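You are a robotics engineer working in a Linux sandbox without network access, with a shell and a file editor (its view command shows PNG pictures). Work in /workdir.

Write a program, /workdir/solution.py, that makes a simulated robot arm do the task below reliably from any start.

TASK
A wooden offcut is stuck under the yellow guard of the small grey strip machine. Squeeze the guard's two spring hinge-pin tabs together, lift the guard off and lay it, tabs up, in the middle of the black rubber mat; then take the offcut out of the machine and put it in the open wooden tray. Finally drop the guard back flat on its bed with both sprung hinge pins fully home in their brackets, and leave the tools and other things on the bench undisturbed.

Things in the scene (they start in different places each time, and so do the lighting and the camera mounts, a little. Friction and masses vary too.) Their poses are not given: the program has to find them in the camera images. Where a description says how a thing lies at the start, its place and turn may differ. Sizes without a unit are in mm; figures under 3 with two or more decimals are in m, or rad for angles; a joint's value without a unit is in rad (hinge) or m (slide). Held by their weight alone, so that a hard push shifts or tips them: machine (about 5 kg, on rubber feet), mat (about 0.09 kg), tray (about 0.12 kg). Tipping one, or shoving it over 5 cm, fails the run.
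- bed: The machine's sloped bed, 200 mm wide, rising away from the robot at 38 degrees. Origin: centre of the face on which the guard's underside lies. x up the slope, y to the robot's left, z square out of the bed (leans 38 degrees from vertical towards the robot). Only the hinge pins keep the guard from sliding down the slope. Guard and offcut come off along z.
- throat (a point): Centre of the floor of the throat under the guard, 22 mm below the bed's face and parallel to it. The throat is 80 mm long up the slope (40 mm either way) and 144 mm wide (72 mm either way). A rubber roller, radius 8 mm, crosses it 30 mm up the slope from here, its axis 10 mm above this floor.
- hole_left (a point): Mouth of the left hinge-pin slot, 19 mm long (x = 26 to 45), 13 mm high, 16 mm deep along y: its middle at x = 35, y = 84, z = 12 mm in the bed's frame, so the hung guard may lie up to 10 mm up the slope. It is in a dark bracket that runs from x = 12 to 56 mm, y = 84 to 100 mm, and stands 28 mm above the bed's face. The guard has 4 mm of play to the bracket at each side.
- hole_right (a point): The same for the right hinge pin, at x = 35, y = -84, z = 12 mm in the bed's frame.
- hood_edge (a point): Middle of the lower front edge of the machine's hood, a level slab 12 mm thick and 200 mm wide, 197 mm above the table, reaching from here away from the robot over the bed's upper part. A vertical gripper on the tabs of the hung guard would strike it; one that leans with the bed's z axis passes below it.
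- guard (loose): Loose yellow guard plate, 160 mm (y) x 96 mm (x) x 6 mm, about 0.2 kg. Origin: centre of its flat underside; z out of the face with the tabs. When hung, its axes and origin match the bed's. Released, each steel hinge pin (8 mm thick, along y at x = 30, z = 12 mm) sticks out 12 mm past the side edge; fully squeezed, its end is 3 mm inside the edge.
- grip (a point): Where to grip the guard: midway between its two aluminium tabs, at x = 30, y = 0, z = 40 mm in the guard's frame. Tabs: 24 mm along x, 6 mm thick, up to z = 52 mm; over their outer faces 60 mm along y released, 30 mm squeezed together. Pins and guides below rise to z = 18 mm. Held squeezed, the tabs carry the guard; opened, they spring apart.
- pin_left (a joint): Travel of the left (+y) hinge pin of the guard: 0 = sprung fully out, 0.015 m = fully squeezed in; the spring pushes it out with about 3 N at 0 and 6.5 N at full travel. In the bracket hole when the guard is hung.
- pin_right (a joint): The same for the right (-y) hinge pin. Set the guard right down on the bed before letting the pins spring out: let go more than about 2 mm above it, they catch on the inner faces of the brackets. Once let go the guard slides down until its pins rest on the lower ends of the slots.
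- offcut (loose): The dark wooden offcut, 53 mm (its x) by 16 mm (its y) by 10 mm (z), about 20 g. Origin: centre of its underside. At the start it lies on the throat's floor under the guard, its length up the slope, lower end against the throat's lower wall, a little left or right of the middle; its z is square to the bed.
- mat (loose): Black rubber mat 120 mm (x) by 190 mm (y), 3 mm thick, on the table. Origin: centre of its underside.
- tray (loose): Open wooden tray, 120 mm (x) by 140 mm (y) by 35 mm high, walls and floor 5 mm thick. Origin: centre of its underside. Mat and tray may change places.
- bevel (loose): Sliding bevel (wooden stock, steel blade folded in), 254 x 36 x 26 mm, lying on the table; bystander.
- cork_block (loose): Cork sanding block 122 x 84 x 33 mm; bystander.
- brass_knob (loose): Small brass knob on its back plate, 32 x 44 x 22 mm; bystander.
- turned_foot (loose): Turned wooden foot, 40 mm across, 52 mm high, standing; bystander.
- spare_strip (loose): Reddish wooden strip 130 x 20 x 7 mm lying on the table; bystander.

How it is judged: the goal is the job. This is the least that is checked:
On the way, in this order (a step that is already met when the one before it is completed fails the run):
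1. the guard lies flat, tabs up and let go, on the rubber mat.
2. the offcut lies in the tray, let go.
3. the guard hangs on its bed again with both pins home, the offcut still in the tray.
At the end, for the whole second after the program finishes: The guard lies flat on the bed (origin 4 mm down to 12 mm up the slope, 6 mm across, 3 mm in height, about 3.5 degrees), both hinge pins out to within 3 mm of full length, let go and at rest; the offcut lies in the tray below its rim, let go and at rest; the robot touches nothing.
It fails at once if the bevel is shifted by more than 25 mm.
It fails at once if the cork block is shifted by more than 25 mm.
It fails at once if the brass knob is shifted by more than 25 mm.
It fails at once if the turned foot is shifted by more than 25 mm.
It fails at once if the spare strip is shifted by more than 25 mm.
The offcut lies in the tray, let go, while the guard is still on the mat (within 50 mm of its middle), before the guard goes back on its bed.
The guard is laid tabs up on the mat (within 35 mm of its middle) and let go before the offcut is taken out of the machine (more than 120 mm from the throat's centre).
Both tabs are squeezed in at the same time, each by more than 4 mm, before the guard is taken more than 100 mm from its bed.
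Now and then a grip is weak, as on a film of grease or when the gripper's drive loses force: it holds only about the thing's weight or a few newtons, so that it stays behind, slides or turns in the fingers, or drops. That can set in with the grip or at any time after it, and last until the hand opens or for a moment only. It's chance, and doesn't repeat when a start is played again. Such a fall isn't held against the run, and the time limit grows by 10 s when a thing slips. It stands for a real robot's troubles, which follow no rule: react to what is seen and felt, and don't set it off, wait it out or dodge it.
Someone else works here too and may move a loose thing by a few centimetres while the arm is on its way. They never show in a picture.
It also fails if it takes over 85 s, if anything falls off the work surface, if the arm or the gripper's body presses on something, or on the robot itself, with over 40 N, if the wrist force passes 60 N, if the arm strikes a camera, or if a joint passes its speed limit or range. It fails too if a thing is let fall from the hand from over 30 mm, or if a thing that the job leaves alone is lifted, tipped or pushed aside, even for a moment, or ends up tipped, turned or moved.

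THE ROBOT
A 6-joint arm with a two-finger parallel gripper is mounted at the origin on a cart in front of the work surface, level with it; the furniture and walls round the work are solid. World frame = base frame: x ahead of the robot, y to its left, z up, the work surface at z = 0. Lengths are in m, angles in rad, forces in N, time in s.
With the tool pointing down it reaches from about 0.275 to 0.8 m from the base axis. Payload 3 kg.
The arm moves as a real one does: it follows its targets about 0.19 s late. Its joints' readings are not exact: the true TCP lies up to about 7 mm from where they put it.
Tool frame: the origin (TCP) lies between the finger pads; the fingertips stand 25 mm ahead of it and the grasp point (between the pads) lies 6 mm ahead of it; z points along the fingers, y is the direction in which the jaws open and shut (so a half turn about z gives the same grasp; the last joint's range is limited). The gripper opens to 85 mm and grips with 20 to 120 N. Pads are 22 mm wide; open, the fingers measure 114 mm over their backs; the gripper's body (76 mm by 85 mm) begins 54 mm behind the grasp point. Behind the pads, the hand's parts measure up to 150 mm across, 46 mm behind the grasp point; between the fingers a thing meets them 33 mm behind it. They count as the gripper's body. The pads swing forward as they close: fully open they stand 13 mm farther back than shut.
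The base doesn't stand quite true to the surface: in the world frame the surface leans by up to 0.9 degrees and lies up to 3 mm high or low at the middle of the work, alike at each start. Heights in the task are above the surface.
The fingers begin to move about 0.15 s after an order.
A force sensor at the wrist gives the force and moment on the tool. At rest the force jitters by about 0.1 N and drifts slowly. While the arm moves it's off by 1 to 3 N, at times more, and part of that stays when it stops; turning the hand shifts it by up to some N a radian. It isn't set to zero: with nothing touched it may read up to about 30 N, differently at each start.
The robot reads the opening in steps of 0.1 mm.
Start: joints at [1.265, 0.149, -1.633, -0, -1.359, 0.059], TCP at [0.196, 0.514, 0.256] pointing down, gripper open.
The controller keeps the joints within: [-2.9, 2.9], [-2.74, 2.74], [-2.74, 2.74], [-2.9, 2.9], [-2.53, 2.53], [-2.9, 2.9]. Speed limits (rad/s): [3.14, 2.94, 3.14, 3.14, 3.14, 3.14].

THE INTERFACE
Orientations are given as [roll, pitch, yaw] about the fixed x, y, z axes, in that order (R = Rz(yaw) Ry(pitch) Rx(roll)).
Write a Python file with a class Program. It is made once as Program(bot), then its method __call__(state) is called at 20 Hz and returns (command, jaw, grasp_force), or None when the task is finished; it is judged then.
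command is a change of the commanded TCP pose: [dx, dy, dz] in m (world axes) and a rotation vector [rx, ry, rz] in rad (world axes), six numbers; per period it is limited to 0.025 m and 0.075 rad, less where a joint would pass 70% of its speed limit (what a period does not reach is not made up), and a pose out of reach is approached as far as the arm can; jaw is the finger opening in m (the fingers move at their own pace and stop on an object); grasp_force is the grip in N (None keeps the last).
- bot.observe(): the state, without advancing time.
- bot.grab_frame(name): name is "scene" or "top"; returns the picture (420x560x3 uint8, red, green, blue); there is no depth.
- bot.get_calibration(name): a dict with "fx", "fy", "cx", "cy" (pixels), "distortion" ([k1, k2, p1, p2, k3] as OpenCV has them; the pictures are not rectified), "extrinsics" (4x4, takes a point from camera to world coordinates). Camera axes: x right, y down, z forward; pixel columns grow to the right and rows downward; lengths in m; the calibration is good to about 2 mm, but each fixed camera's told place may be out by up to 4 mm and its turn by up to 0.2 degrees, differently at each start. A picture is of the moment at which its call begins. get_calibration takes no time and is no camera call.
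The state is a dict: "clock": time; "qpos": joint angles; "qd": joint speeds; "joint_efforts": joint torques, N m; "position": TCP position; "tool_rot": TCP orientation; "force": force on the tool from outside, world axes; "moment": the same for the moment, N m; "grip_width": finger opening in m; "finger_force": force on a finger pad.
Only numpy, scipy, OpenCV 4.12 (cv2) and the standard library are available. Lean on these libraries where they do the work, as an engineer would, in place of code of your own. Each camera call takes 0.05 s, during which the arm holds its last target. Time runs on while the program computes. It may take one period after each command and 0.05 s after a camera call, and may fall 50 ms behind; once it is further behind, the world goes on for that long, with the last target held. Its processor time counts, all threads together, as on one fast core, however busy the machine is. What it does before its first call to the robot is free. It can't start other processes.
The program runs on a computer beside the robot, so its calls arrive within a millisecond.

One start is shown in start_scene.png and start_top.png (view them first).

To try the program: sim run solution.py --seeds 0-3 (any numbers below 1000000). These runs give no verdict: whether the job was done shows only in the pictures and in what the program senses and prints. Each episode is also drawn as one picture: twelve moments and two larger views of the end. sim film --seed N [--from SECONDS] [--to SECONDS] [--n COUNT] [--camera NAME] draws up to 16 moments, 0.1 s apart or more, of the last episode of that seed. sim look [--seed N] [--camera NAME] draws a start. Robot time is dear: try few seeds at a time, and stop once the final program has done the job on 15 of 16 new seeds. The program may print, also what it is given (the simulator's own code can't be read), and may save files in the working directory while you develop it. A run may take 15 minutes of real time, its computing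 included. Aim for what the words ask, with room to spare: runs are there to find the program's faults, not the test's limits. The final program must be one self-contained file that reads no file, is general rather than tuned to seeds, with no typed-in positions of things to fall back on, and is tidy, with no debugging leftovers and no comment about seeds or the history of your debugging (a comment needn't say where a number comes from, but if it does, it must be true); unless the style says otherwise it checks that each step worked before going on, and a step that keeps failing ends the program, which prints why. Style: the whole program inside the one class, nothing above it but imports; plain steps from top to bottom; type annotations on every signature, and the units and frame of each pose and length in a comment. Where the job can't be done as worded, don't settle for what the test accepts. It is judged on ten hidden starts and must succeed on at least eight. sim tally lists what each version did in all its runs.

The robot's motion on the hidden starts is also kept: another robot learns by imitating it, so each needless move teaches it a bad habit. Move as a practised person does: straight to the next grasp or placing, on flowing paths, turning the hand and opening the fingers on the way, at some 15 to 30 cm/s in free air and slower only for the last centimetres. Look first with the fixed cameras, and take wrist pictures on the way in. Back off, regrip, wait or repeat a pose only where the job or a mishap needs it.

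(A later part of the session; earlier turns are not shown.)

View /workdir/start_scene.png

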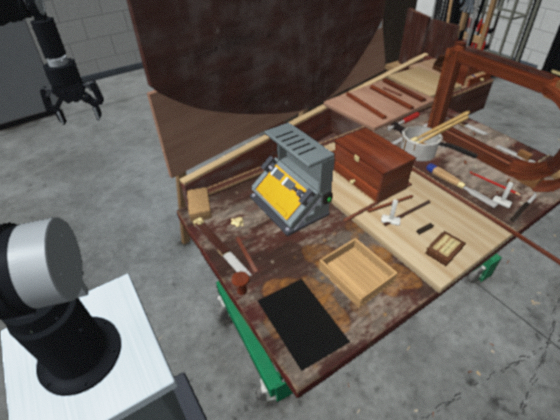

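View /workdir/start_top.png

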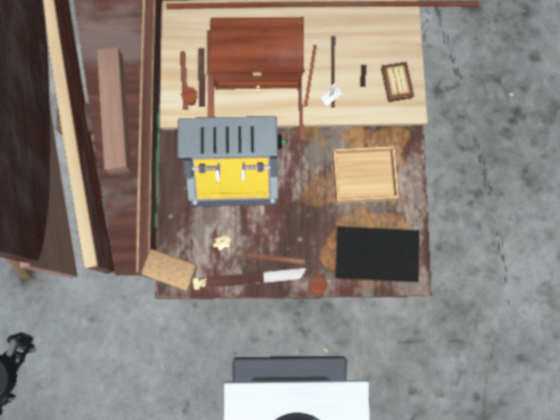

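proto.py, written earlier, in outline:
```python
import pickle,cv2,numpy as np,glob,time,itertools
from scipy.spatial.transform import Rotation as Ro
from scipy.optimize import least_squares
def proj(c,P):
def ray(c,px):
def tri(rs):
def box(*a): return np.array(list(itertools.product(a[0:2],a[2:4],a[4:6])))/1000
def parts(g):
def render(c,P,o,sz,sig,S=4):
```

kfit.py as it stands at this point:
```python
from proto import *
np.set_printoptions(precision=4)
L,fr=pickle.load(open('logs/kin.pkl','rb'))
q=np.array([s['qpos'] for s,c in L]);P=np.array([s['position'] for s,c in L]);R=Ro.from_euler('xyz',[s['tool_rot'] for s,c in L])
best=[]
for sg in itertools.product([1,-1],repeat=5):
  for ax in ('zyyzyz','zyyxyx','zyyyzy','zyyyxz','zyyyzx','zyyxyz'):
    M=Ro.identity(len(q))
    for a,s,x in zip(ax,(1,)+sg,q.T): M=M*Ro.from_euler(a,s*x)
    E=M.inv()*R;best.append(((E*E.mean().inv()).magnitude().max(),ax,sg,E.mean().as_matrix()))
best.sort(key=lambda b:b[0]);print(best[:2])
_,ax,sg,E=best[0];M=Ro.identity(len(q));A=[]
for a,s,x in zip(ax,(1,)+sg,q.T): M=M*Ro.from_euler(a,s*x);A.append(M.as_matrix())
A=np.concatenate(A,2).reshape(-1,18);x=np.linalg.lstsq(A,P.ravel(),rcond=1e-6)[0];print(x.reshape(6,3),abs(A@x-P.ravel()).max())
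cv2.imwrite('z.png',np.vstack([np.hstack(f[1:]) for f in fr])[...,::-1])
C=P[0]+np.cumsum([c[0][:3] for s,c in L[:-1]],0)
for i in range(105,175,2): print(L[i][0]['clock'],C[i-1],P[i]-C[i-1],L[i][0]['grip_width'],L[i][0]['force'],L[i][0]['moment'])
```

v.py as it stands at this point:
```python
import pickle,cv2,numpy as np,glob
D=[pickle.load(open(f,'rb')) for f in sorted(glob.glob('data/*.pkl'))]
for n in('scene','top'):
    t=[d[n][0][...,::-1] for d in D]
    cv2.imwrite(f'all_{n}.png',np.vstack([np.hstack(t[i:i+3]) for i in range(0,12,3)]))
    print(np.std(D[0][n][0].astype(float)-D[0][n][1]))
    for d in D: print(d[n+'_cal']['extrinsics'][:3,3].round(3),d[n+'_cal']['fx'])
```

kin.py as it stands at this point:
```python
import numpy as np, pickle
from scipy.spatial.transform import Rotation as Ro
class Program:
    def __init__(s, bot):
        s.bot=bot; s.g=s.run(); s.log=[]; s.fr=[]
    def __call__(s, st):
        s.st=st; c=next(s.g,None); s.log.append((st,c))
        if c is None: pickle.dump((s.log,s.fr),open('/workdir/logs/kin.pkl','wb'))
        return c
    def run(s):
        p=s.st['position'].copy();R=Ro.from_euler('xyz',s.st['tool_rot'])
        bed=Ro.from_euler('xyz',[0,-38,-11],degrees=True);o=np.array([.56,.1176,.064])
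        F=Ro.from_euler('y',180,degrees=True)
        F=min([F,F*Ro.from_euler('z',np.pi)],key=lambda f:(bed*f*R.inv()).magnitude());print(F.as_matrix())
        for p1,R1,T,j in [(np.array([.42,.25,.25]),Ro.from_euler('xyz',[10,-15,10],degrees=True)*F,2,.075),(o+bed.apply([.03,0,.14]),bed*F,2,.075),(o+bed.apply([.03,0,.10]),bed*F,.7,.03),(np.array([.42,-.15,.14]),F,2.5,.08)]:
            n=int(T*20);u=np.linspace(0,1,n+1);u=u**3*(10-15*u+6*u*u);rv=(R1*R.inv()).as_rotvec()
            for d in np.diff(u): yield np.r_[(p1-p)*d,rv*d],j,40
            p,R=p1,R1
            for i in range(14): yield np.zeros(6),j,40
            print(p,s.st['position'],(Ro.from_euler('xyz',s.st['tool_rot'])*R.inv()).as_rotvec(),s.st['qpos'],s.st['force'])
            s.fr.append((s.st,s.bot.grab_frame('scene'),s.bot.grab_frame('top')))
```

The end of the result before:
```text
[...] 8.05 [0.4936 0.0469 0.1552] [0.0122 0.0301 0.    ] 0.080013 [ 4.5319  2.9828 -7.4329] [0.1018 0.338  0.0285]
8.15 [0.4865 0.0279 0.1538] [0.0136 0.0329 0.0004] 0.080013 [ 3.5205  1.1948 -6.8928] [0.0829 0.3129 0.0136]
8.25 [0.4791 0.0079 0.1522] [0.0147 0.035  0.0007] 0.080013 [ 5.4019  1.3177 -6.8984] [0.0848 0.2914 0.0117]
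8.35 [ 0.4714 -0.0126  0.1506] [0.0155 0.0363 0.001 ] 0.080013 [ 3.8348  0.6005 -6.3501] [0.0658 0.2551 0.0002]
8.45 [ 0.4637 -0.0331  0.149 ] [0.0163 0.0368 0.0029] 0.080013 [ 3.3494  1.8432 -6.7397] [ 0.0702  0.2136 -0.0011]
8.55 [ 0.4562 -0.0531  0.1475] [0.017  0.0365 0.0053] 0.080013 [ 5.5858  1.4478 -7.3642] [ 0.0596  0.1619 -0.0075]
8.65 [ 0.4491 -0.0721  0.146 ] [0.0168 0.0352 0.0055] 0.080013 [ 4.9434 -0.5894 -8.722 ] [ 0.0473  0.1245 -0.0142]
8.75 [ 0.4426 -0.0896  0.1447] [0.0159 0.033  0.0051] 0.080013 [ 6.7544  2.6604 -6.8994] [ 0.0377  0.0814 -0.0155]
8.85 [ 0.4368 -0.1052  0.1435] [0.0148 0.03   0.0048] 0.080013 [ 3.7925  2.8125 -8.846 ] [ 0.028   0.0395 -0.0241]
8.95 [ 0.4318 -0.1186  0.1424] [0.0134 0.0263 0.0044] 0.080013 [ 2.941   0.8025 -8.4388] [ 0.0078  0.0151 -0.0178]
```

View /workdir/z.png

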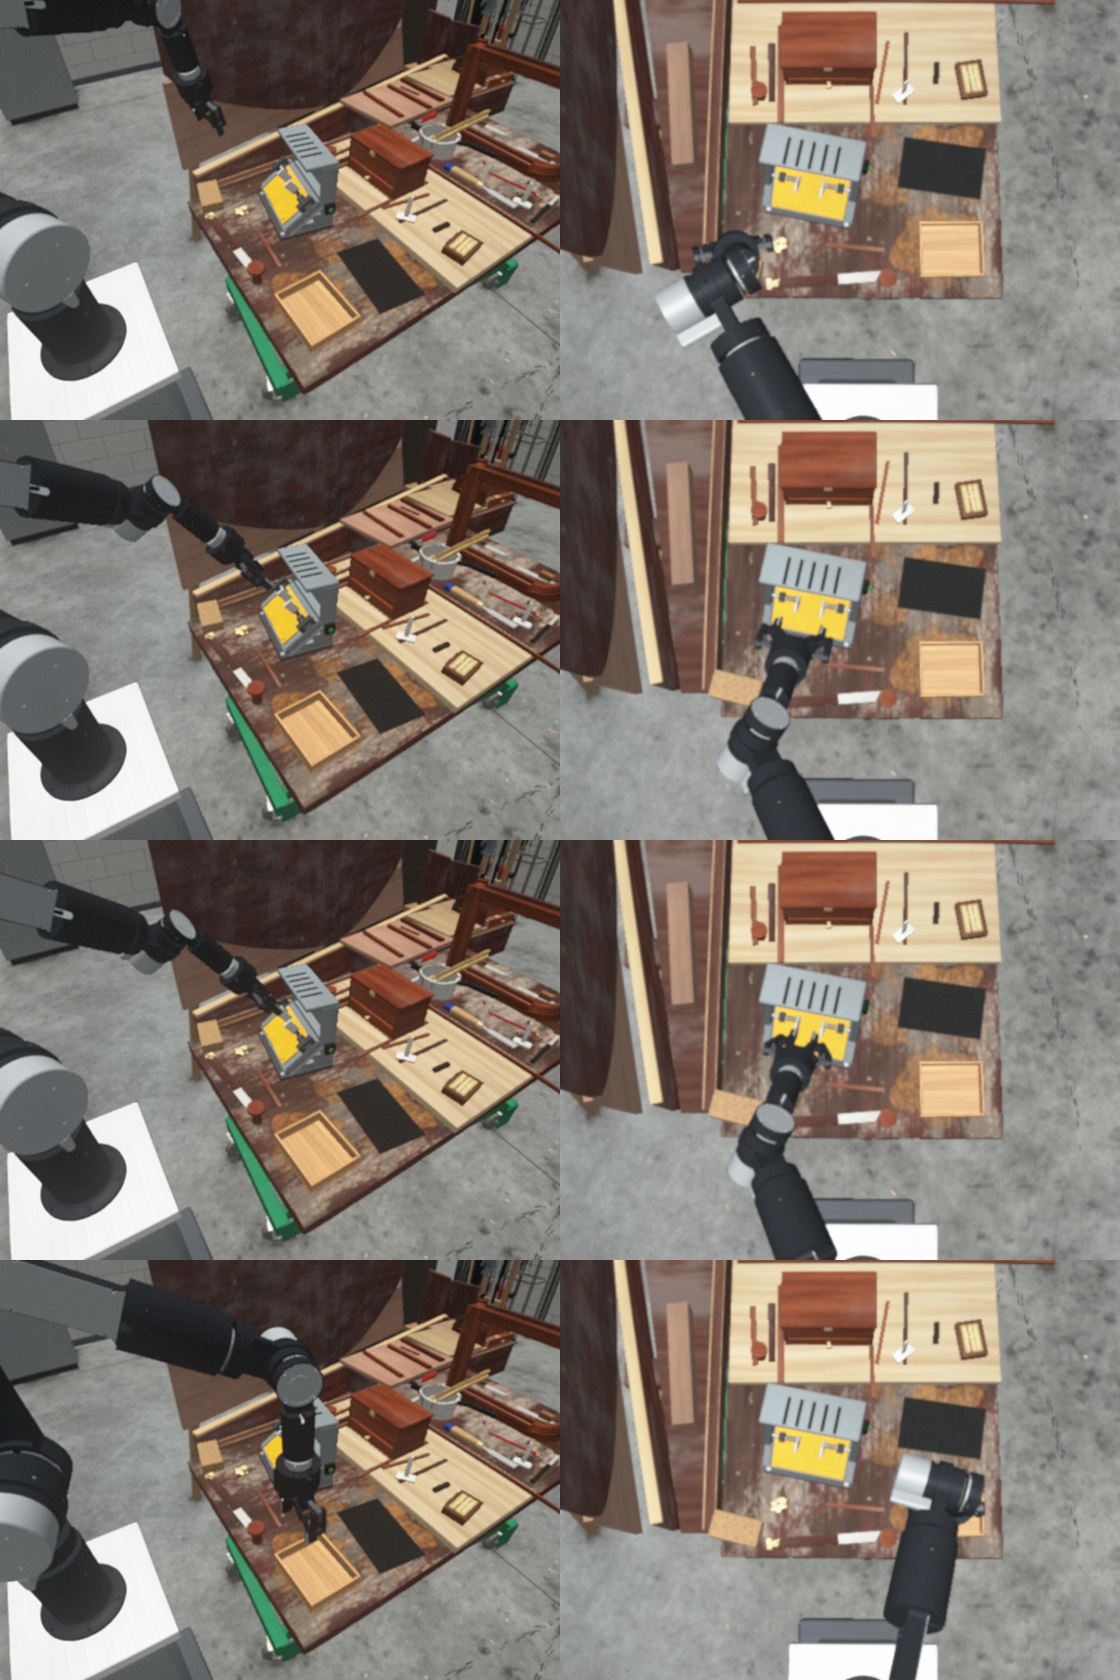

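```bash
cd /workdir; cat > ik.py <<'E'
from proto import *
L,fr=pickle.load(open('logs/kin.pkl','rb'))
def fk(q):
    M=np.eye(3);p=np.zeros(3)
    for a,s,x,t in zip('zyyzyz',(1,1,-1,1,-1,1),q,[(0,.018,.283),(0,0,.3768),(0,0,.5043),(0,-.0504,0),(0,0,.2936),(0,0,0)]):
        M=M@Ro.from_euler(a,s*x).as_matrix();p=p+M@t
    return p,M@np.diag([-1,-1,1])
print(fk(L[100][0]['qpos'])[0]-L[100][0]['position'])
def ik(p,R,q):
    def f(q):
        a,b=fk(q);return np.r_[a-p,.3*Ro.from_matrix(b@R.T).as_rotvec()]
    return least_squares(f,q).x
for x,y,yaw in itertools.product((.515,.6),(.02,.12,.2),(-14,0,14)):
    bed=Ro.from_euler('xyz',[0,-38,yaw],degrees=True);q=np.array([.3,-.2,-2.3,0,-.7,.3]);o=[]
    for l in([.03,0,.14],[.03,0,.05],[-.013,0,.06],[-.013,0,.003]):
        q=ik(bed.apply(l)+[x,y,.064],bed.as_matrix()@np.diag([1,-1,-1]),q);o.append(q[2:])
    print(x,y,yaw,*o)
t=[]
for d in D:
    X,Y=np.meshgrid(np.arange(750,250,-2),np.arange(100,-350,-2),indexing='ij')
    P=np.stack([X,Y,0*X+3],-1)/1000
    im=cv2.remap(d['top'][0],proj(d['top_cal'],P).astype(np.float32),None,cv2.INTER_LINEAR).astype(float)
    t.append(np.hstack([im[...,::-1],np.repeat(im[...,1:2],3,2)]))
cv2.imwrite('z.png',np.vstack([np.hstack(t[i:i+3]) for i in range(0,12,3)]).astype(np.uint8))
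E
python3 ik.py
```

View /workdir/z.png

```text
[ 0. -0. -0.]
0.515 0.02 -14 [-2.51 -0.61 -0.65  1.01] [-2.46 -0.87 -0.38  1.22] [-2.57 -0.97 -0.39  1.36] [-2.52 -1.44 -0.25  1.77]
0.515 0.02 0 [-2.52 -0.22 -0.55  0.34] [-2.45 -0.36 -0.26  0.47] [-2.58 -0.44 -0.24  0.56] [-2.55 -1.62  0.    1.62]
0.515 0.02 14 [-2.44  0.3  -0.6  -0.47] [-2.36  0.43 -0.36 -0.59] [-2.46  0.51 -0.35 -0.7 ] [-2.37  0.76 -0.24 -0.96]
0.515 0.12 -14 [-2.42 -0.76 -0.76  1.35] [-2.39 -0.97 -0.52  1.52] [-2.48 -1.03 -0.54  1.65] [-2.43 -1.3  -0.43  1.87]
0.515 0.12 0 [-2.49 -0.56 -0.59  0.88] [-2.44 -0.82 -0.33  1.11] [-2.55 -0.93 -0.33  1.26] [-2.5  -1.5  -0.19  1.75]
0.515 0.12 14 [-2.47 -0.1  -0.52  0.16] [-2.4  -0.17 -0.26  0.22] [-2.52 -0.21 -0.22  0.27] [-2.49 -0.82 -0.02  0.84]
0.515 0.2 -14 [-2.3  -0.8  -0.83  1.54] [-2.28 -0.97 -0.63  1.66] [-2.35 -1.02 -0.65  1.78] [-2.31 -1.2  -0.54  1.91]
0.515 0.2 0 [-2.4  -0.71 -0.65  1.18] [-2.35 -0.95 -0.43  1.38] [-2.46 -1.04 -0.43  1.52] [-2.4  -1.37 -0.33  1.8 ]
0.515 0.2 14 [-2.44 -0.4  -0.51  0.61] [-2.37 -0.63 -0.27  0.81] [-2.5  -0.77 -0.24  0.97] [-2.45 -1.63 -0.08  1.74]
0.6 0.02 -14 [-2.31 -0.64 -0.54  0.99] [-2.24 -0.87 -0.35  1.19] [-2.36 -1.02 -0.33  1.36] [-2.3  -1.39 -0.24  1.69]
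0.6 0.02 0 [-2.31 -0.21 -0.44  0.3 ] [-2.23 -0.32 -0.24  0.41] [-2.35 -0.44 -0.19  0.53] [-2.32 -1.37 -0.02  1.39]
0.6 0.02 14 [-2.23  0.34 -0.52 -0.51] [-2.14  0.45 -0.34 -0.61] [-2.24  0.55 -0.32 -0.74] [-2.14  0.72 -0.24 -0.91]
0.6 0.12 -14 [-2.23 -0.76 -0.65  1.28] [-2.18 -0.95 -0.47  1.43] [-2.28 -1.05 -0.47  1.58] [-2.22 -1.27 -0.39  1.76]
0.6 0.12 0 [-2.29 -0.53 -0.48  0.79] [-2.22 -0.75 -0.29  0.99] [-2.34 -0.93 -0.26  1.19] [-2.28 -1.41 -0.16  1.61]
0.6 0.12 14 [-2.26 -0.01 -0.44  0.02] [-2.17 -0.02 -0.25  0.03] [-2.28 -0.03 -0.2   0.04] [-2.2  -0.06 -0.1   0.06]
0.6 0.2 -14 [-2.13 -0.8  -0.74  1.44] [-2.08 -0.95 -0.57  1.55] [-2.17 -1.02 -0.58  1.67] [-2.12 -1.17 -0.49  1.79]
0.6 0.2 0 [-2.22 -0.68 -0.55  1.07] [-2.15 -0.89 -0.38  1.24] [-2.26 -1.02 -0.36  1.41] [-2.2  -1.3  -0.28  1.65]
0.6 0.2 14 [-2.23 -0.3  -0.43  0.44] [-2.15 -0.44 -0.25  0.57] [-2.28 -0.6  -0.19  0.74] [-2.23 -1.21 -0.07  1.3 ]
```

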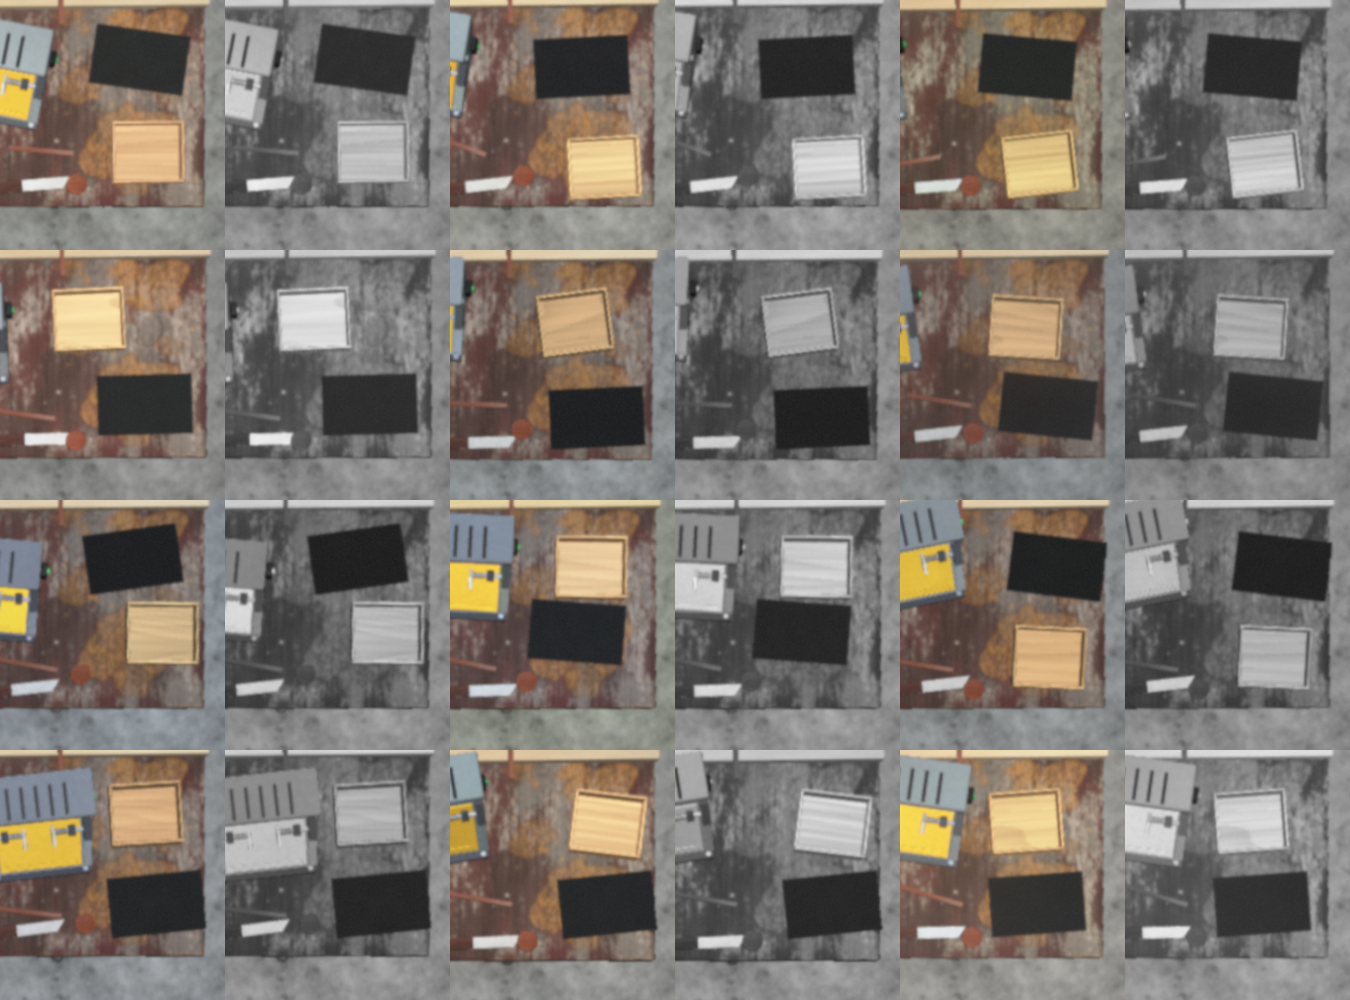

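```bash
cd /workdir; cat > solution.py <<'E'
import itertools
from collections import deque
from typing import Any, Iterator, NamedTuple, Optional, Sequence

import cv2
import numpy as np
from scipy.optimize import approx_fprime
from scipy.spatial.transform import Rotation


class Program:
    PERIOD = 0.05
    FAST, NEAR, CREEP = 0.26, 0.10, 0.018
    TURN_RATE = 1.0
    SLOPE = np.radians(38)
    BED_HEIGHT = 0.064
    GRIP_HEIGHT = 0.050
    LINKS = ((2, 1, (0, 0.018, 0.283)), (1, 1, (0, 0, 0.3768)), (1, -1, (0, 0, 0.5043)),
             (2, 1, (0, -0.0504, 0)), (1, -1, (0, 0, 0.2936)), (2, 1, (0, 0, 0)))

    class Mishap(Exception):
        pass

    class View(NamedTuple):
        name: str
        image: np.ndarray
        tool: np.ndarray
        robot: np.ndarray

    def __init__(self, bot: Any) -> None:
        cv2.setNumThreads(1)
        self.bot = bot
        self.state = bot.observe()
        self.projection, self.undistortion = {}, {}
        for name in ("scene", "top"):
            cal = bot.get_calibration(name)
            lens = np.array([[cal["fx"], 0, cal["cx"]], [0, cal["fy"], cal["cy"]], [0, 0, 1]])
            self.projection[name] = lens @ np.linalg.inv(cal["extrinsics"])[:3]
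            self.undistortion[name] = cv2.initUndistortRectifyMap(
                lens, np.asarray(cal["distortion"]), None, lens, (560, 420), cv2.CV_16SC2)
        self.sent = self.tool()
        self.sent_joints = np.array(self.state["qpos"])
        self.lead = self.sent
        self.trail = deque([self.sent] * 6, maxlen=6)
        self.sent_at = None
        self.forces = deque(maxlen=10)
        self.jaw, self.grip_force = 0.085, 20.0
        self.holding = None
        self.bed = None
        self.side = 0.0
        self.script = self.job()

    def __call__(self, state: dict) -> Optional[tuple]:
        self.state = state
        self.forces.append(np.r_[state["force"], state["moment"]])
        return next(self.script, None)

    def job(self) -> Iterator[tuple]:
        self.survey()
        yield from self.pick_guard()
        yield from self.lay_guard()
        yield from self.travel(self.bed @ self.pose((-0.01, 0, 0.10)) @ self.pose(turn=(np.pi, 0.17, 0)))
        self.look()
        self.jaw = 0.04
        yield from self.go(self.bed @ self.pose((-0.01, 0, 0.05)) @ self.pose(turn=(np.pi, 0.17, 0)), self.NEAR)
        self.look()
        yield from self.settle()
        self.look()

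    def survey(self) -> None:
        views = self.look()
        top = views[1]
        slope = self.pose(turn=(0, -self.SLOPE, 0))
        bed = self.pose(self.on_plane("top", self.yellow_centre(top), self.BED_HEIGHT)) @ slope
        free = (0.05, 0.05, 1e-5, 1e-4, 1e-4, 0.5, 1e-5)
        self.bed = self.fit_guard([top], bed, free, level=True)[0]
        seen = [self.fit_guard([view], self.bed, free, level=True, blurs=(2, 1))[0] for view in views]
        self.bed = self.between(seen[0], seen[1], 0.6)
        for view, pose in zip(views, seen):
            self.projection[view.name] = self.projection[view.name] @ self.pose(pose[:3, 3] - self.bed[:3, 3])
        self.guard = self.bed
        self.mat = self.find_mat([top], None)
        self.tray = self.find_tray([top], None)

    def pick_guard(self) -> Iterator[tuple]:
        grip = self.pose((0.030, self.side, self.GRIP_HEIGHT), (np.pi, 0, 0))
        self.jaw, self.grip_force = 0.085, 20.0
        yield from self.travel(self.guard @ grip @ self.pose((0, 0, -0.08)))
        self.guard = self.fit_guard(self.look(), self.guard, (0.03, 0.03, 0.003, 0.01, 0.01, 0.3, 1e-5))[0]
        yield from self.go(self.guard @ grip @ self.pose((0, 0, -0.03)), 0.15)
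        self.fit_guard(self.look(), self.guard, (0.03, 0.03, 0.003, 0.01, 0.01, 0.3, 1e-5))[0]
        yield from self.go(self.guard @ grip, self.NEAR)
        yield from self.settle(0.004)
        rest = self.forces[-1]
        self.jaw = 0.02
        for _ in range(40):
            push = self.sent[:3, 1] @ (self.forces[-1] - rest)[:3]
            if abs(push) > 4:
                self.lead = self.lead @ self.pose((0, np.clip(push * 1e-4, -0.001, 0.001), 0))
            elif self.state["grip_width"] < 0.0315:
                break
            yield self.command()
        else:
            raise self.Mishap("tabs")
        self.grip_force = 80.0
        for _ in range(3):
            yield self.command()
        self.in_hand = np.linalg.inv(grip)
        self.look_at_held_guard()
        yield from self.go(self.lead @ self.pose((0, 0, -0.035)), self.NEAR)
        yield from self.go(self.lead @ self.pose((0, 0, -0.025)), self.FAST)
        self.look_at_held_guard()

    def look_at_held_guard(self) -> list:
        views = self.look()
        self.in_hand = self.fit_guard(views, self.in_hand, (0.01, 0.005, 0.01, 0.005, 0.3, 0.005, 1e-5), held=True, travel=0.015)[0]
        return views

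    def lay_guard(self) -> Iterator[tuple]:
        def over_mat(height: float) -> np.ndarray:
            return self.mat @ self.pose((0, 0, height)) @ np.linalg.inv(self.in_hand)
        yield from self.travel(over_mat(0.09))
        self.mat = self.find_mat(self.look_at_held_guard(), self.mat)
        yield from self.go(over_mat(0.04), 0.15)
        self.mat = self.find_mat(self.look_at_held_guard(), self.mat)
        yield from self.go(over_mat(0.008), self.NEAR)
        yield from self.touch(over_mat(-0.012))
        self.look_at_held_guard()
        self.guard = self.tool() @ self.in_hand
        yield from self.release(0.08)
        yield from self.go(self.lead @ self.pose((0, 0, -0.08)), self.FAST)
        self.fit_guard(self.look(), self.guard, (0.03, 0.03, 0.01, 0.1, 0.1, 0.3, 0.01))

    # ---------------------------------------------------------------- motion

    def release(self, opening: float) -> Iterator[tuple]:
        self.holding, self.jaw = None, opening
        for _ in range(20):
            if self.state["grip_width"] > opening - 0.02:
                return
            yield self.command()

    def travel(self, goal: np.ndarray) -> Iterator[tuple]:
        machine = self.bed @ self.pose(turn=(0, self.SLOPE, 0))
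        start, end = (np.linalg.solve(machine, pose[:, 3])[:3] for pose in (self.lead, goal))
        beside = max(start, end, key=lambda point: abs(point[1]))
        if beside[0] > -0.06 and abs(start[1] - end[1]) > 0.1 and min(abs(start[1]), abs(end[1])) < 0.15:
            corner = np.array([-0.075, np.sign(beside[1]) * 0.2, (start[2] + end[2]) / 2])
            before, after = np.linalg.norm(corner - start), np.linalg.norm(end - corner)
            via = self.between(self.lead, goal, before / (before + after))
            via[:, 3] = machine @ np.r_[corner, 1]
            yield from self.go(via, self.FAST)
        yield from self.go(goal, self.FAST)

    def go(self, goal: np.ndarray, speed: float) -> Iterator[tuple]:
        start, step = self.lead, self.difference(self.lead, goal)
        duration = max(np.linalg.norm(step[:3]) / speed, np.linalg.norm(step[3:]) / self.TURN_RATE)
        count = max(1, round(duration / self.PERIOD))
        for i in range(1, count + 1):
            self.lead = self.between(start, goal, i / count)
            if self.sent_at is not None and self.bot.observe()["clock"] - self.sent_at > 1.5 * self.PERIOD:
                self.sent_at = None
                self.trail.append(self.lead)
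                continue
            yield self.command()

    def touch(self, goal: np.ndarray) -> Iterator[tuple]:
        way = goal[:3, 3] - self.lead[:3, 3]
        way /= np.linalg.norm(way)
        for command in itertools.chain(self.go(goal, self.CREEP), self.settle()):
            if -way @ self.jolt()[:3] > 4:
                self.halt()
                for _ in range(4):
                    yield self.command()
                return True
            yield command
        return False

    def jolt(self) -> np.ndarray:
        return self.forces[-1] - np.median(list(self.forces)[:6], axis=0)

    def halt(self) -> None:
        self.lead = self.tool()
        self.trail.extend([self.lead] * self.trail.maxlen)

    def settle(self, tolerance: float = 0.0015) -> Iterator[tuple]:
        for _ in range(16):
            if np.linalg.norm(self.state["position"] - self.lead[:3, 3]) < tolerance:
                return
            yield self.command()

    def command(self) -> tuple:
        self.trail.append(self.lead)
        trail = np.array(self.trail)
        target = self.pose(trail[:, :3, 3].mean(axis=0), Rotation.from_matrix(trail[:, :3, :3]).mean().as_rotvec())
        step = self.difference(self.sent, target)
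        frames = self.link_frames(self.sent_joints)
        axes = np.array([sign * frame[:3, axis] for frame, (axis, sign, _) in zip(frames, self.LINKS)])
        pivots = np.vstack([np.zeros(3), frames[:-1, :3, 3]])
        jacobian = np.hstack([np.cross(axes, frames[-1, :3, 3] - pivots), axes]).T
        step /= max(1, np.linalg.norm(step[:3]) / 0.024, np.linalg.norm(step[3:]) / 0.072,
                    np.abs(np.linalg.solve(jacobian, step)).max() / 0.09)
        self.sent = self.shifted(self.sent, step)
        self.sent_joints += np.linalg.solve(jacobian, self.difference(frames[-1] @ self.pose(turn=(0, 0, np.pi)), self.sent))
        self.sent_at = self.bot.observe()["clock"]
        return step, self.jaw, self.grip_force

    # ---------------------------------------------------------------- vision

    def look(self) -> list:
        views = []
        for name in self.projection:
            self.state = self.bot.observe()
            image = cv2.remap(self.bot.grab_frame(name), *self.undistortion[name], cv2.INTER_LINEAR)
            views.append(self.View(name, image.astype(np.float32), self.tool(), self.outline(name, self.robot_boxes())))
        return views

    def robot_boxes(self) -> np.ndarray:
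        frames = self.link_frames(self.state["qpos"])
        half = 500 * self.state["grip_width"]
        hand = self.boxes((-17, 17, -half - 22, half + 22, -15, 30), (-26, 26, -80, 80, -85, -15),
                          (-46, 46, -50, 50, -160, -45), (-45, 45, -45, 45, -300, -160))
        return np.vstack([self.apply(self.tool(), hand),
                          self.apply(frames[3], self.boxes((-65, 65, -60, 160, -130, 60))),
                          self.apply(frames[2], self.boxes((-65, 65, -65, 65, -560, -100)))])

    def outline(self, name: str, boxes: np.ndarray) -> np.ndarray:
        mask = np.zeros((420, 560), np.uint8)
        for corners in self.project(name, boxes):
            cv2.fillConvexPoly(mask, cv2.convexHull(np.round(corners).astype(np.int32)), 1)
        return mask

    def visible(self, view: View) -> np.ndarray:
        hidden = view.robot
        if self.bed is not None:
            hood = self.apply(self.bed @ self.pose(turn=(0, self.SLOPE, 0)), self.boxes((11, 98, -103, 103, 130, 147)))
            brackets = self.apply(self.bed, self.boxes((10, 58, 83, 101, 0, 30), (10, 58, -101, -83, 0, 30)))
            hidden = hidden | self.outline(view.name, np.vstack([hood, brackets]))
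        return (1 - hidden).astype(np.float32)

    @staticmethod
    def is_yellow(image: np.ndarray) -> np.ndarray:
        red, green, blue = cv2.split(image)
        return ((green - blue > 0.52 * (green + 10)) & (green > 0.72 * red)).astype(np.uint8)

    def yellow_centre(self, view: View) -> np.ndarray:
        mask = cv2.morphologyEx(self.is_yellow(view.image), cv2.MORPH_OPEN, np.ones((3, 3)))
        count, _, stats, centres = cv2.connectedComponentsWithStats(mask)
        if count < 2 or stats[1:, cv2.CC_STAT_AREA].max() < 150:
            raise self.Mishap("the guard is not in sight")
        return centres[1 + stats[1:, cv2.CC_STAT_AREA].argmax()]

    def fit_guard(self, views: list, guess: np.ndarray, spread: Sequence[float], held: bool = False, level: bool = False,
                  travel: float = 0.0, blurs: Sequence[float] = (6, 3, 1)) -> tuple:
        unit = np.array([0.001] * 3 + [0.015] * 3 + [0.001] * 2)
        stiffness = 0.3 * (unit / np.r_[spread, spread[-1]]) ** 2
        fixed = self.boxes((-47.7, 47.7, -79.7, 79.7, 5, 6), (21.5, 38.5, 57, 69, 6, 18), (21.5, 38.5, -69, -57, 6, 18))
        left = self.boxes((18, 42, 24, 30, 10, 52), (26.3, 33.7, 30, 92, 8.3, 15.7))
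        crops = []
        for view in views:
            base = view.tool if held else np.eye(4)
            pixels = self.project(view.name, self.apply(base @ guess, fixed[0]))
            low = np.clip(pixels.min(axis=0) - 4 * blurs[0], 0, (550, 410)).astype(int)
            high = np.clip(pixels.max(axis=0) + 4 * blurs[0], low + 10, (560, 420)).astype(int)
            window = np.s_[low[1]:high[1], low[0]:high[0]]
            image = view.image[window]
            mask, chroma, kernel = self.is_yellow(image), image[..., 1] - image[..., 2], np.ones((5, 5))
            floor, peak = cv2.erode(chroma, kernel), cv2.dilate(chroma, kernel)
            rim = cv2.morphologyEx(mask, cv2.MORPH_GRADIENT, np.ones((3, 3))) & (peak - floor > 35)
            matte = np.where(rim, (chroma - floor) / (peak - floor + 1), mask).astype(np.float32)
            crops.append((view.name, base, low, matte, self.visible(view)[window]))

        def posed(x: np.ndarray) -> np.ndarray:
            change = x * unit
            if level:
                return self.shifted(guess, change[:6])
            pivot = self.pose((0.03, 0, 0.04))
            return guess @ pivot @ self.pose(change[:3], change[3:6]) @ np.linalg.inv(pivot)

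        def residual(x: np.ndarray, blur: float) -> np.ndarray:
            pins = travel + x[6:] * unit[6:]
            parts = self.apply(posed(x), np.vstack([fixed, left - (0, pins[0], 0), (left - (0, pins[1], 0)) * (1, -1, 1)]))
            errors = []
            for name, base, low, matte, visible in crops:
                canvas = np.zeros((4 * matte.shape[0], 4 * matte.shape[1]), np.uint8)
                pixels = (self.project(name, self.apply(base, parts)) - low) * 4 + 1.5
                for i, corners in enumerate(np.round(16 * pixels).astype(np.int32)):
                    cv2.fillConvexPoly(canvas, cv2.convexHull(corners), 255 * (i == 0), cv2.LINE_8, 4)
                drawn = cv2.resize(canvas, matte.shape[::-1], interpolation=cv2.INTER_AREA) / np.float32(255)
                error = (cv2.GaussianBlur(drawn, (0, 0), 0.7) - matte) * visible
                stride = int(blur)
                errors.append(stride * cv2.GaussianBlur(error, (0, 0), blur)[::stride, ::stride].ravel())
            return np.concatenate(errors)

        x = np.zeros(8)
        for blur in blurs:
            for _ in range(3):
                jacobian = approx_fprime(x, residual, max(1, blur / 2), blur)
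                error = residual(x, blur)
                weighted = jacobian.T / (1 + (error / (0.4 * blur)) ** 2)
                step = np.linalg.solve(weighted @ jacobian + np.diag(stiffness), weighted @ error + stiffness * x)
                x -= step
                if np.abs(step).max() < 0.7 * blur:
                    break
        area = sum((matte * visible).sum() for *_, matte, visible in crops)
        return posed(x), travel + x[6:] * unit[6:], float((residual(x, 1) ** 2).sum() / (area + 1))

    def find_mat(self, views: list, last: Optional[np.ndarray]) -> np.ndarray:
        evidence = []
        for view in views:
            red, green, blue = cv2.split(cv2.blur(view.image, (3, 3)))
            black = (red < 62) & (red - green < 8) & (red - blue < 10)
            guard = cv2.dilate(self.is_yellow(view.image), np.ones((5, 5)))
            evidence.append((view.name, (2 * black - 1).astype(np.float32) * self.visible(view) * (1 - guard)))
        return self.find_rectangle(evidence, (0.120, 0.190), 0.003, last)[0]

    def find_tray(self, views: list, last: Optional[np.ndarray]) -> np.ndarray:
        evidence = []
        for view in views:
            red, green, blue = cv2.split(view.image)
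            wood = (green > 130) & (red - blue > 45) & (self.is_yellow(view.image) == 0)
            wood = cv2.morphologyEx(wood.astype(np.float32), cv2.MORPH_CLOSE, np.ones((5, 5)))
            evidence.append((view.name, (2 * wood - 1) * self.visible(view)))
        return self.find_rectangle(evidence, (0.120, 0.140), 0.035, last)[0]

    def find_rectangle(self, evidence: list, size: tuple, height: float, last: Optional[np.ndarray]) -> tuple:
        if last is None:
            plane, reach, cell, turns = self.pose((0.5, 0, height)), 0.45, 0.003, np.arange(-90, 90, 5)
        else:
            plane, reach, cell, turns = last, 0.18, 0.002, np.arange(-20, 21, 4)
        count = int(reach / cell)
        grid = np.array([[cell, 0, -count * cell], [0, cell, -count * cell], [0, 0, 0], [0, 0, 1]])
        shape = (2 * count + 1,) * 2
        flat = sum(cv2.warpPerspective(image, self.projection[name] @ plane @ grid, shape,
                                       flags=cv2.INTER_LINEAR | cv2.WARP_INVERSE_MAP) for name, image in evidence)
        inner = 2 * np.round(np.array(size) / cell / 2 - 0.5).astype(int) + 1
        best = []
        for turn in turns:
            turned = cv2.warpAffine(flat, cv2.getRotationMatrix2D((count, count), float(turn), 1), shape)
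            score = 2 * cv2.boxFilter(turned, -1, tuple(inner), normalize=False) - cv2.boxFilter(turned, -1, tuple(inner + 10), normalize=False)
            _, value, _, place = cv2.minMaxLoc(score)
            best.append((value, turn, place))
        value, turn, place = max(best)
        return plane @ self.pose(turn=(0, 0, np.radians(turn))) @ self.pose((grid @ (*place, 1))[:3]), value / inner.prod()

    # -------------------------------------------------------------- geometry

    def project(self, name: str, points: np.ndarray) -> np.ndarray:
        rays = self.apply(self.projection[name], points)
        return rays[..., :2] / np.maximum(rays[..., 2:], 0.05)

    def on_plane(self, name: str, pixel: np.ndarray, height: float) -> np.ndarray:
        x, y, w = np.linalg.solve((self.projection[name] @ self.pose((0, 0, height)))[:, [0, 1, 3]], (*pixel, 1))
        return np.array([x / w, y / w, height])

    def tool(self) -> np.ndarray:
        return self.pose(self.state["position"], Rotation.from_euler("xyz", self.state["tool_rot"]).as_rotvec())

    def link_frames(self, joints: np.ndarray) -> np.ndarray:
        links = [self.pose(turn=np.eye(3)[axis] * sign * angle) @ self.pose(offset)
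                 for (axis, sign, offset), angle in zip(self.LINKS, joints)]
        return np.array(list(itertools.accumulate(links, np.matmul)))

    @staticmethod
    def pose(place: Sequence[float] = (0, 0, 0), turn: Sequence[float] = (0, 0, 0)) -> np.ndarray:
        pose = np.eye(4)
        pose[:3, :3], pose[:3, 3] = cv2.Rodrigues(np.array(turn, float))[0], place
        return pose

    @staticmethod
    def difference(start: np.ndarray, end: np.ndarray) -> np.ndarray:
        return np.r_[end[:3, 3] - start[:3, 3], Rotation.from_matrix(end[:3, :3] @ start[:3, :3].T).as_rotvec()]

    def shifted(self, pose: np.ndarray, step: np.ndarray) -> np.ndarray:
        result = self.pose(turn=step[3:]) @ pose
        result[:3, 3] = pose[:3, 3] + step[:3]
        return result

    def between(self, start: np.ndarray, end: np.ndarray, share: float) -> np.ndarray:
        return self.shifted(start, share * self.difference(start, end))

    @staticmethod
    def apply(transform: np.ndarray, points: np.ndarray) -> np.ndarray:
        return points @ transform[:3, :3].T + transform[:3, 3]

    @staticmethod
    def boxes(*limits: Sequence[float]) -> np.ndarray:
        return np.array([list(itertools.product(box[:2], box[2:4], box[4:])) for box in limits]) / 1000
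E
sed -i 's/self.pose(turn=(np.pi, 0.17, 0))/self.pose(turn=(0, 0.17, 0)) @ self.pose(turn=(np.pi, 0, 0))/' solution.py
cat > off.py <<'E'
import pickle,glob,time,numpy as np,cv2,importlib,sys
from scipy.spatial.transform import Rotation as Ro
np.set_printoptions(precision=1,suppress=True,linewidth=170)
from solution import Program
def fmt(T): return 'None' if T is None else str(np.r_[T[:3,3]*1000,Ro.from_matrix(T[:3,:3]).as_euler('xyz',degrees=True)])
class Bot:
    def __init__(s,d): s.d=d
    def observe(s): return s.d['state']
    def get_calibration(s,n): return s.d[n+'_cal']
    def grab_frame(s,n): return s.d[n][0]
if __name__=='__main__':
  for f in sorted(glob.glob('data/*.pkl')):
    p=Program(Bot(pickle.load(open(f,'rb'))));t=time.process_time();p.survey();t=time.process_time()-t
    v=p.look();t2=time.process_time();g=p.fit_guard(v,p.bed,(.03,.03,.03,.1,.1,.1,.01));t2=time.process_time()-t2
    print(fmt(p.bed),fmt(p.mat),fmt(p.tray),round(t,3));print('    ',fmt(np.linalg.inv(p.bed)@g[0]),g[1]*1000,round(g[2],3),round(t2,3),fmt(p.find_mat(v[:1],p.mat)),fmt(p.find_tray(v[:1],p.tray)))
E
python3 off.py
```

```text
[560.3 117.7  64.   -0.  -38.  -11.2] [ 630.  -178.3    3.     0.     0.   -10. ] [ 443. -189.   35.    0.    0.    0.] 0.214
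     [ 0.4 -0.4  0.6 -0.7 -1.5  0.4] [-0.1  0. ] 0.002 0.038 [ 629.3 -182.2    3.     0.     0.   -10. ] [ 443. -191.   35.    0.    0.    0.]
[579.6 168.2  64.   -0.  -38.   -9.6] [ 614. -162.    3.    0.    0.    0.] [ 410. -201.   35.    0.    0.    0.] 0.189
     [ 0.7 -0.6  0.8 -1.1 -2.2  0.9] [-0.1 -0.4] 0.004 0.033 [ 614. -162.    3.    0.    0.    4.] [ 412.  -200.9   35.     0.     0.     4. ]
[554.  188.9  64.   -0.  -38.    7.7] [ 618.9 -155.     3.     0.     0.    -5. ] [ 422.3 -178.5   35.     0.     0.     5. ] 0.179
     [ 0.3 -0.2  0.3 -0.4 -1.6  0.2] [-0.1 -0.1] 0.004 0.032 [ 616.6 -158.8    3.     0.     0.    -5. ] [ 422.1 -176.5   35.     0.     0.     5. ]
[533.4 184.4  64.   -0.  -38.    1.8] [ 440. -189.    3.    0.    0.    0.] [605. -75.  35.   0.   0.   0.] 0.18
     [ 0.2 -0.1  0.2 -1.3 -2.2  0.9] [ 0.5 -0.8] 0.005 0.034 [ 442. -187.    3.    0.    0.    0.] [606.9 -72.9  35.    0.    0.    4. ]
[586.4 171.4  64.   -0.  -38.   -4.1] [ 416. -195.    3.    0.    0.    0.] [ 600.3 -147.8   35.     0.     0.     5. ] 0.178
     [ 0.5 -0.5  0.9 -1.4 -2.4  1. ] [ 0.4 -0.5] 0.005 0.032 [ 416.1 -197.     3.     0.     0.     4. ] [ 775.3 -247.1   35.     0.     0.    -3. ]
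[553.4 164.5  64.   -0.  -38.    7.6] [ 437.9 -193.3    3.     0.     0.    -5. ] [ 592.6 -146.6   35.     0.     0.    -5. ] 0.192
     [ 0.4 -0.1  0.5 -0.8 -2.2  0.5] [ 0.5 -0.5] 0.004 0.053 [ 437.7 -195.3    3.     0.     0.    -5. ] [ 776.6 -108.5   35.     0.     0.    -5. ]
[525.3 126.2  64.   -0.  -38.   -4.8] [ 632.7 -165.5    3.     0.     0.    10. ] [ 479. -219.   35.    0.    0.    0.] 0.177
     [ 0.5 -0.4  0.7 -0.5 -1.6  0.3] [-0.2  0.4] 0.005 0.031 [ 632.7 -165.5    3.     0.     0.    10. ] [ 483. -219.   35.    0.    0.    0.]
[567.2  85.3  64.   -0.  -38.   -2.8] [ 486.7 -152.4    3.     0.     0.    -5. ] [ 614. -177.   35.    0.    0.    0.] 0.184
     [ 0.5 -0.3  0.6 -0.6 -1.4  0.3] [-0.2  0. ] 0.003 0.036 [ 486.5 -154.4    3.     0.     0.    -5. ] [ 612. -177.   35.    0.    0.    0.]
[589.8  78.3  64.   -0.  -38.   11.4] [ 616.7 -215.     3.     0.     0.    -5. ] [ 434. -195.   35.    0.    0.    0.] 0.183
     [ 0.1  0.1 -0.1  0.1 -1.8 -0. ] [0.1 0.1] 0.004 0.044 [ 614.5 -216.8    3.     0.     0.    -5. ] [ 434.1 -193.    35.     0.     0.    -4. ]
[545.7  24.2  64.    0.  -38.    6.4] [ 440.3 -213.     3.     0.     0.     5. ] [ 615.6 -185.6   35.     0.     0.     5. ] 0.218
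     [ 0.4  0.1  0.1  0.2 -2.1 -0.1] [-0.1 -0. ] 0.004 0.033 [ 440.3 -213.     3.     0.     0.     5. ] [ 615.6 -185.6   35.     0.     0.     5. ]
[572.4 128.3  64.   -0.  -38.    9.3] [ 440.6 -216.     3.     0.     0.     5. ] [ 599.  -210.4   35.     0.     0.    -5. ] 0.172
     [ 0.1  0.  -0.4 -1.6 -1.2  0.8] [ 1.2 -1.4] 0.006 0.042 [ 442.6 -215.8    3.     0.     0.     5. ] [ 777.3 -173.1   35.     0.     0.     3. ]
[581.9  81.1  64.   -0.  -38.   -8.1] [ 442.9 -173.6    3.     0.     0.     5. ] [ 603.3 -147.6   35.     0.     0.     5. ] 0.174
     [ 0.4 -0.1  0.4 -0.4 -1.9  0.3] [ 0.2 -0.1] 0.003 0.03 [ 438.9 -174.     3.     0.     0.     5. ] [ 603.1 -145.6   35.     0.     0.     5. ]
```

```bash
cd /workdir; cat > wrap.py <<'E'


import pickle, time, os
Base = Program
def fmt(T): return 'None' if T is None else str(np.r_[T[:3,3]*1000,Rotation.from_matrix(T[:3,:3]).as_euler('xyz',degrees=True)])
class Program(Base):
    def __init__(s, bot):
        np.set_printoptions(precision=1,suppress=True,linewidth=170)
        s.log=[];s.looks=[];s.cal={n:bot.get_calibration(n) for n in('scene','top')}
        super().__init__(bot)
    def say(s,*a): print('%5.2f'%s.state['clock'],*a)
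    def look(s,*a,**k):
        v=super().look(*a,**k)
        s.looks.append((s.state['clock'],[(w.name,w.image.astype(np.uint8),w.tool,w.robot) for w in v],s.bed,dict(s.projection)));return v
    def fit_guard(s,*a,**k):
        r=super().fit_guard(*a,**k)
        if not k.get('level') and not k.get('blurs') and VERBOSE: s.say('L%d'%(len(s.looks)-1),'held' if k.get('held') else 'guard',fmt(r[0]),'pins',r[1]*1000,'misfit %.3f'%r[2],'| in bed',fmt(np.linalg.inv(s.bed)@(a[0][-1].tool@r[0] if k.get('held') else r[0])))
        return r
    def find_rectangle(s,*a,**k):
        r=super().find_rectangle(*a,**k)
        if VERBOSE: s.say('L%d'%(len(s.looks)-1),'rect',a[1],fmt(r[0]),'%.2f'%r[1])
        return r
    def touch(s,*a,**k):
        r=yield from super().touch(*a,**k)
        if VERBOSE: s.say('touch',r,'short of goal %.1f'%(1000*np.linalg.norm(a[0][:3,3]-s.state['position'])),s.jolt())
        return r
    def __call__(s,st):
        c=None
        try:
            c=super().__call__(st)
            c=inject(s,st,c)
        except Exception:
            import traceback;print(traceback.format_exc())
        s.log.append((st,c,s.sent,s.holding))
        if c is None:
            k=len(os.listdir('/workdir/logs'))
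            fr=[s.bot.grab_frame(n) for n in('scene','top')]
            pickle.dump((s.log,s.looks,s.cal,fr),open('/workdir/logs/%03d.pkl'%k,'wb'));s.say('log',k)
        return c
VERBOSE=True
def inject(s,st,c): return c
E
cat > dev.sh <<'E'
cat solution.py wrap.py $2 > dev.py; sim run dev.py --seeds $1
E
cat > show.py <<'E'
import pickle,sys,numpy as np,cv2
from scipy.spatial.transform import Rotation as Ro
np.set_printoptions(precision=1,suppress=True,linewidth=170)
log,looks,cal,fr=pickle.load(open('logs/%03d.pkl'%int(sys.argv[1]),'rb'))
if sys.argv[2]=='t':
    F0=None
    for st,c,sent,h in log:
        if float(sys.argv[3])<=st['clock']<=float(sys.argv[4]):
            R=Ro.from_euler('xyz',st['tool_rot']).as_matrix()
            if F0 is None:F0=st['force'],st['moment']
            print('%.2f'%st['clock'],st['position']*1000,'lead',R.T@(sent[:3,3]-st['position'])*1000,'F',R.T@(st['force']-F0[0]),'M',R.T@(st['moment']-F0[1])*100,'w %.1f ff %.1f'%(st['grip_width']*1000,st['finger_force']),c and c[1:],h)
else:
    ids=[int(a) for a in sys.argv[3:]] or range(len(looks));t=[]
    for i in ids:
        r=[]
        for n,im,T,m in looks[i][1]:
            im=im[...,::-1].copy()
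            if sys.argv[2]=='m':cv2.drawContours(im,cv2.findContours(m,cv2.RETR_LIST,cv2.CHAIN_APPROX_NONE)[0],-1,(0,255,0),1)
            r.append(im[110:380,200:470] if n=='scene' else im[70:340,170:440])
        r=cv2.resize(np.hstack(r),None,fx=1.6,fy=1.6,interpolation=cv2.INTER_CUBIC);cv2.putText(r,'L%d %.1f'%(i,looks[i][0]),(5,20),0,.7,(255,255,255),2);t.append(r)
    if len(t)%2:t.append(0*t[0])
    cv2.imwrite('z.png',np.vstack([np.hstack(t[i:i+2]) for i in range(0,len(t),2)]))
E
sh dev.sh 0-0; python3 show.py 1 m 1 2 3 4 5 6 8 9 10 11
```

View /workdir/z.png

```text
seed 0: stopped at 3.92 s: the force at the wrist passed 60 N (3.92 s, 0.05 s of it while the program computed)
  peaks (forces smoothed over 0.04 s; joint_speed as a share of its limit): {'wrist_N': 60.09, 'joint_speed': 0.25}
  printed:
     0.05 L0 rect (0.12, 0.19) [ 630.  -178.3    3.     0.     0.   -10. ] 1.19
     0.05 L0 rect (0.12, 0.14) [ 443. -189.   35.    0.    0.    0.] 1.37
     2.10 L1 guard [560.3 117.4  64.2  -0.8 -38.9 -10.8] pins [-0.  0.] misfit 0.003 | in bed [ 0.2 -0.3  0.2 -0.5 -0.9  0.3]
     2.50 L2 guard [560.2 117.9  64.   -0.6 -39.  -10.9] pins [ 0. -0.] misfit 0.002 | in bed [-0.1  0.1  0.1 -0.4 -1.   0.2]
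seed 0 drawn, picture: /workdir/pics/film_14_0.png
1 run
Traceback (most recent call last):
  File "/workdir/show.py", line 4, in <module>
    log,looks,cal,fr=pickle.load(open('logs/%03d.pkl'%int(sys.argv[1]),'rb'))
                                 ~~~~^^^^^^^^^^^^^^^^^^^^^^^^^^^^^^^^^^^^^^^
FileNotFoundError: [Errno 2] No such file or directory: 'logs/001.pkl'
```

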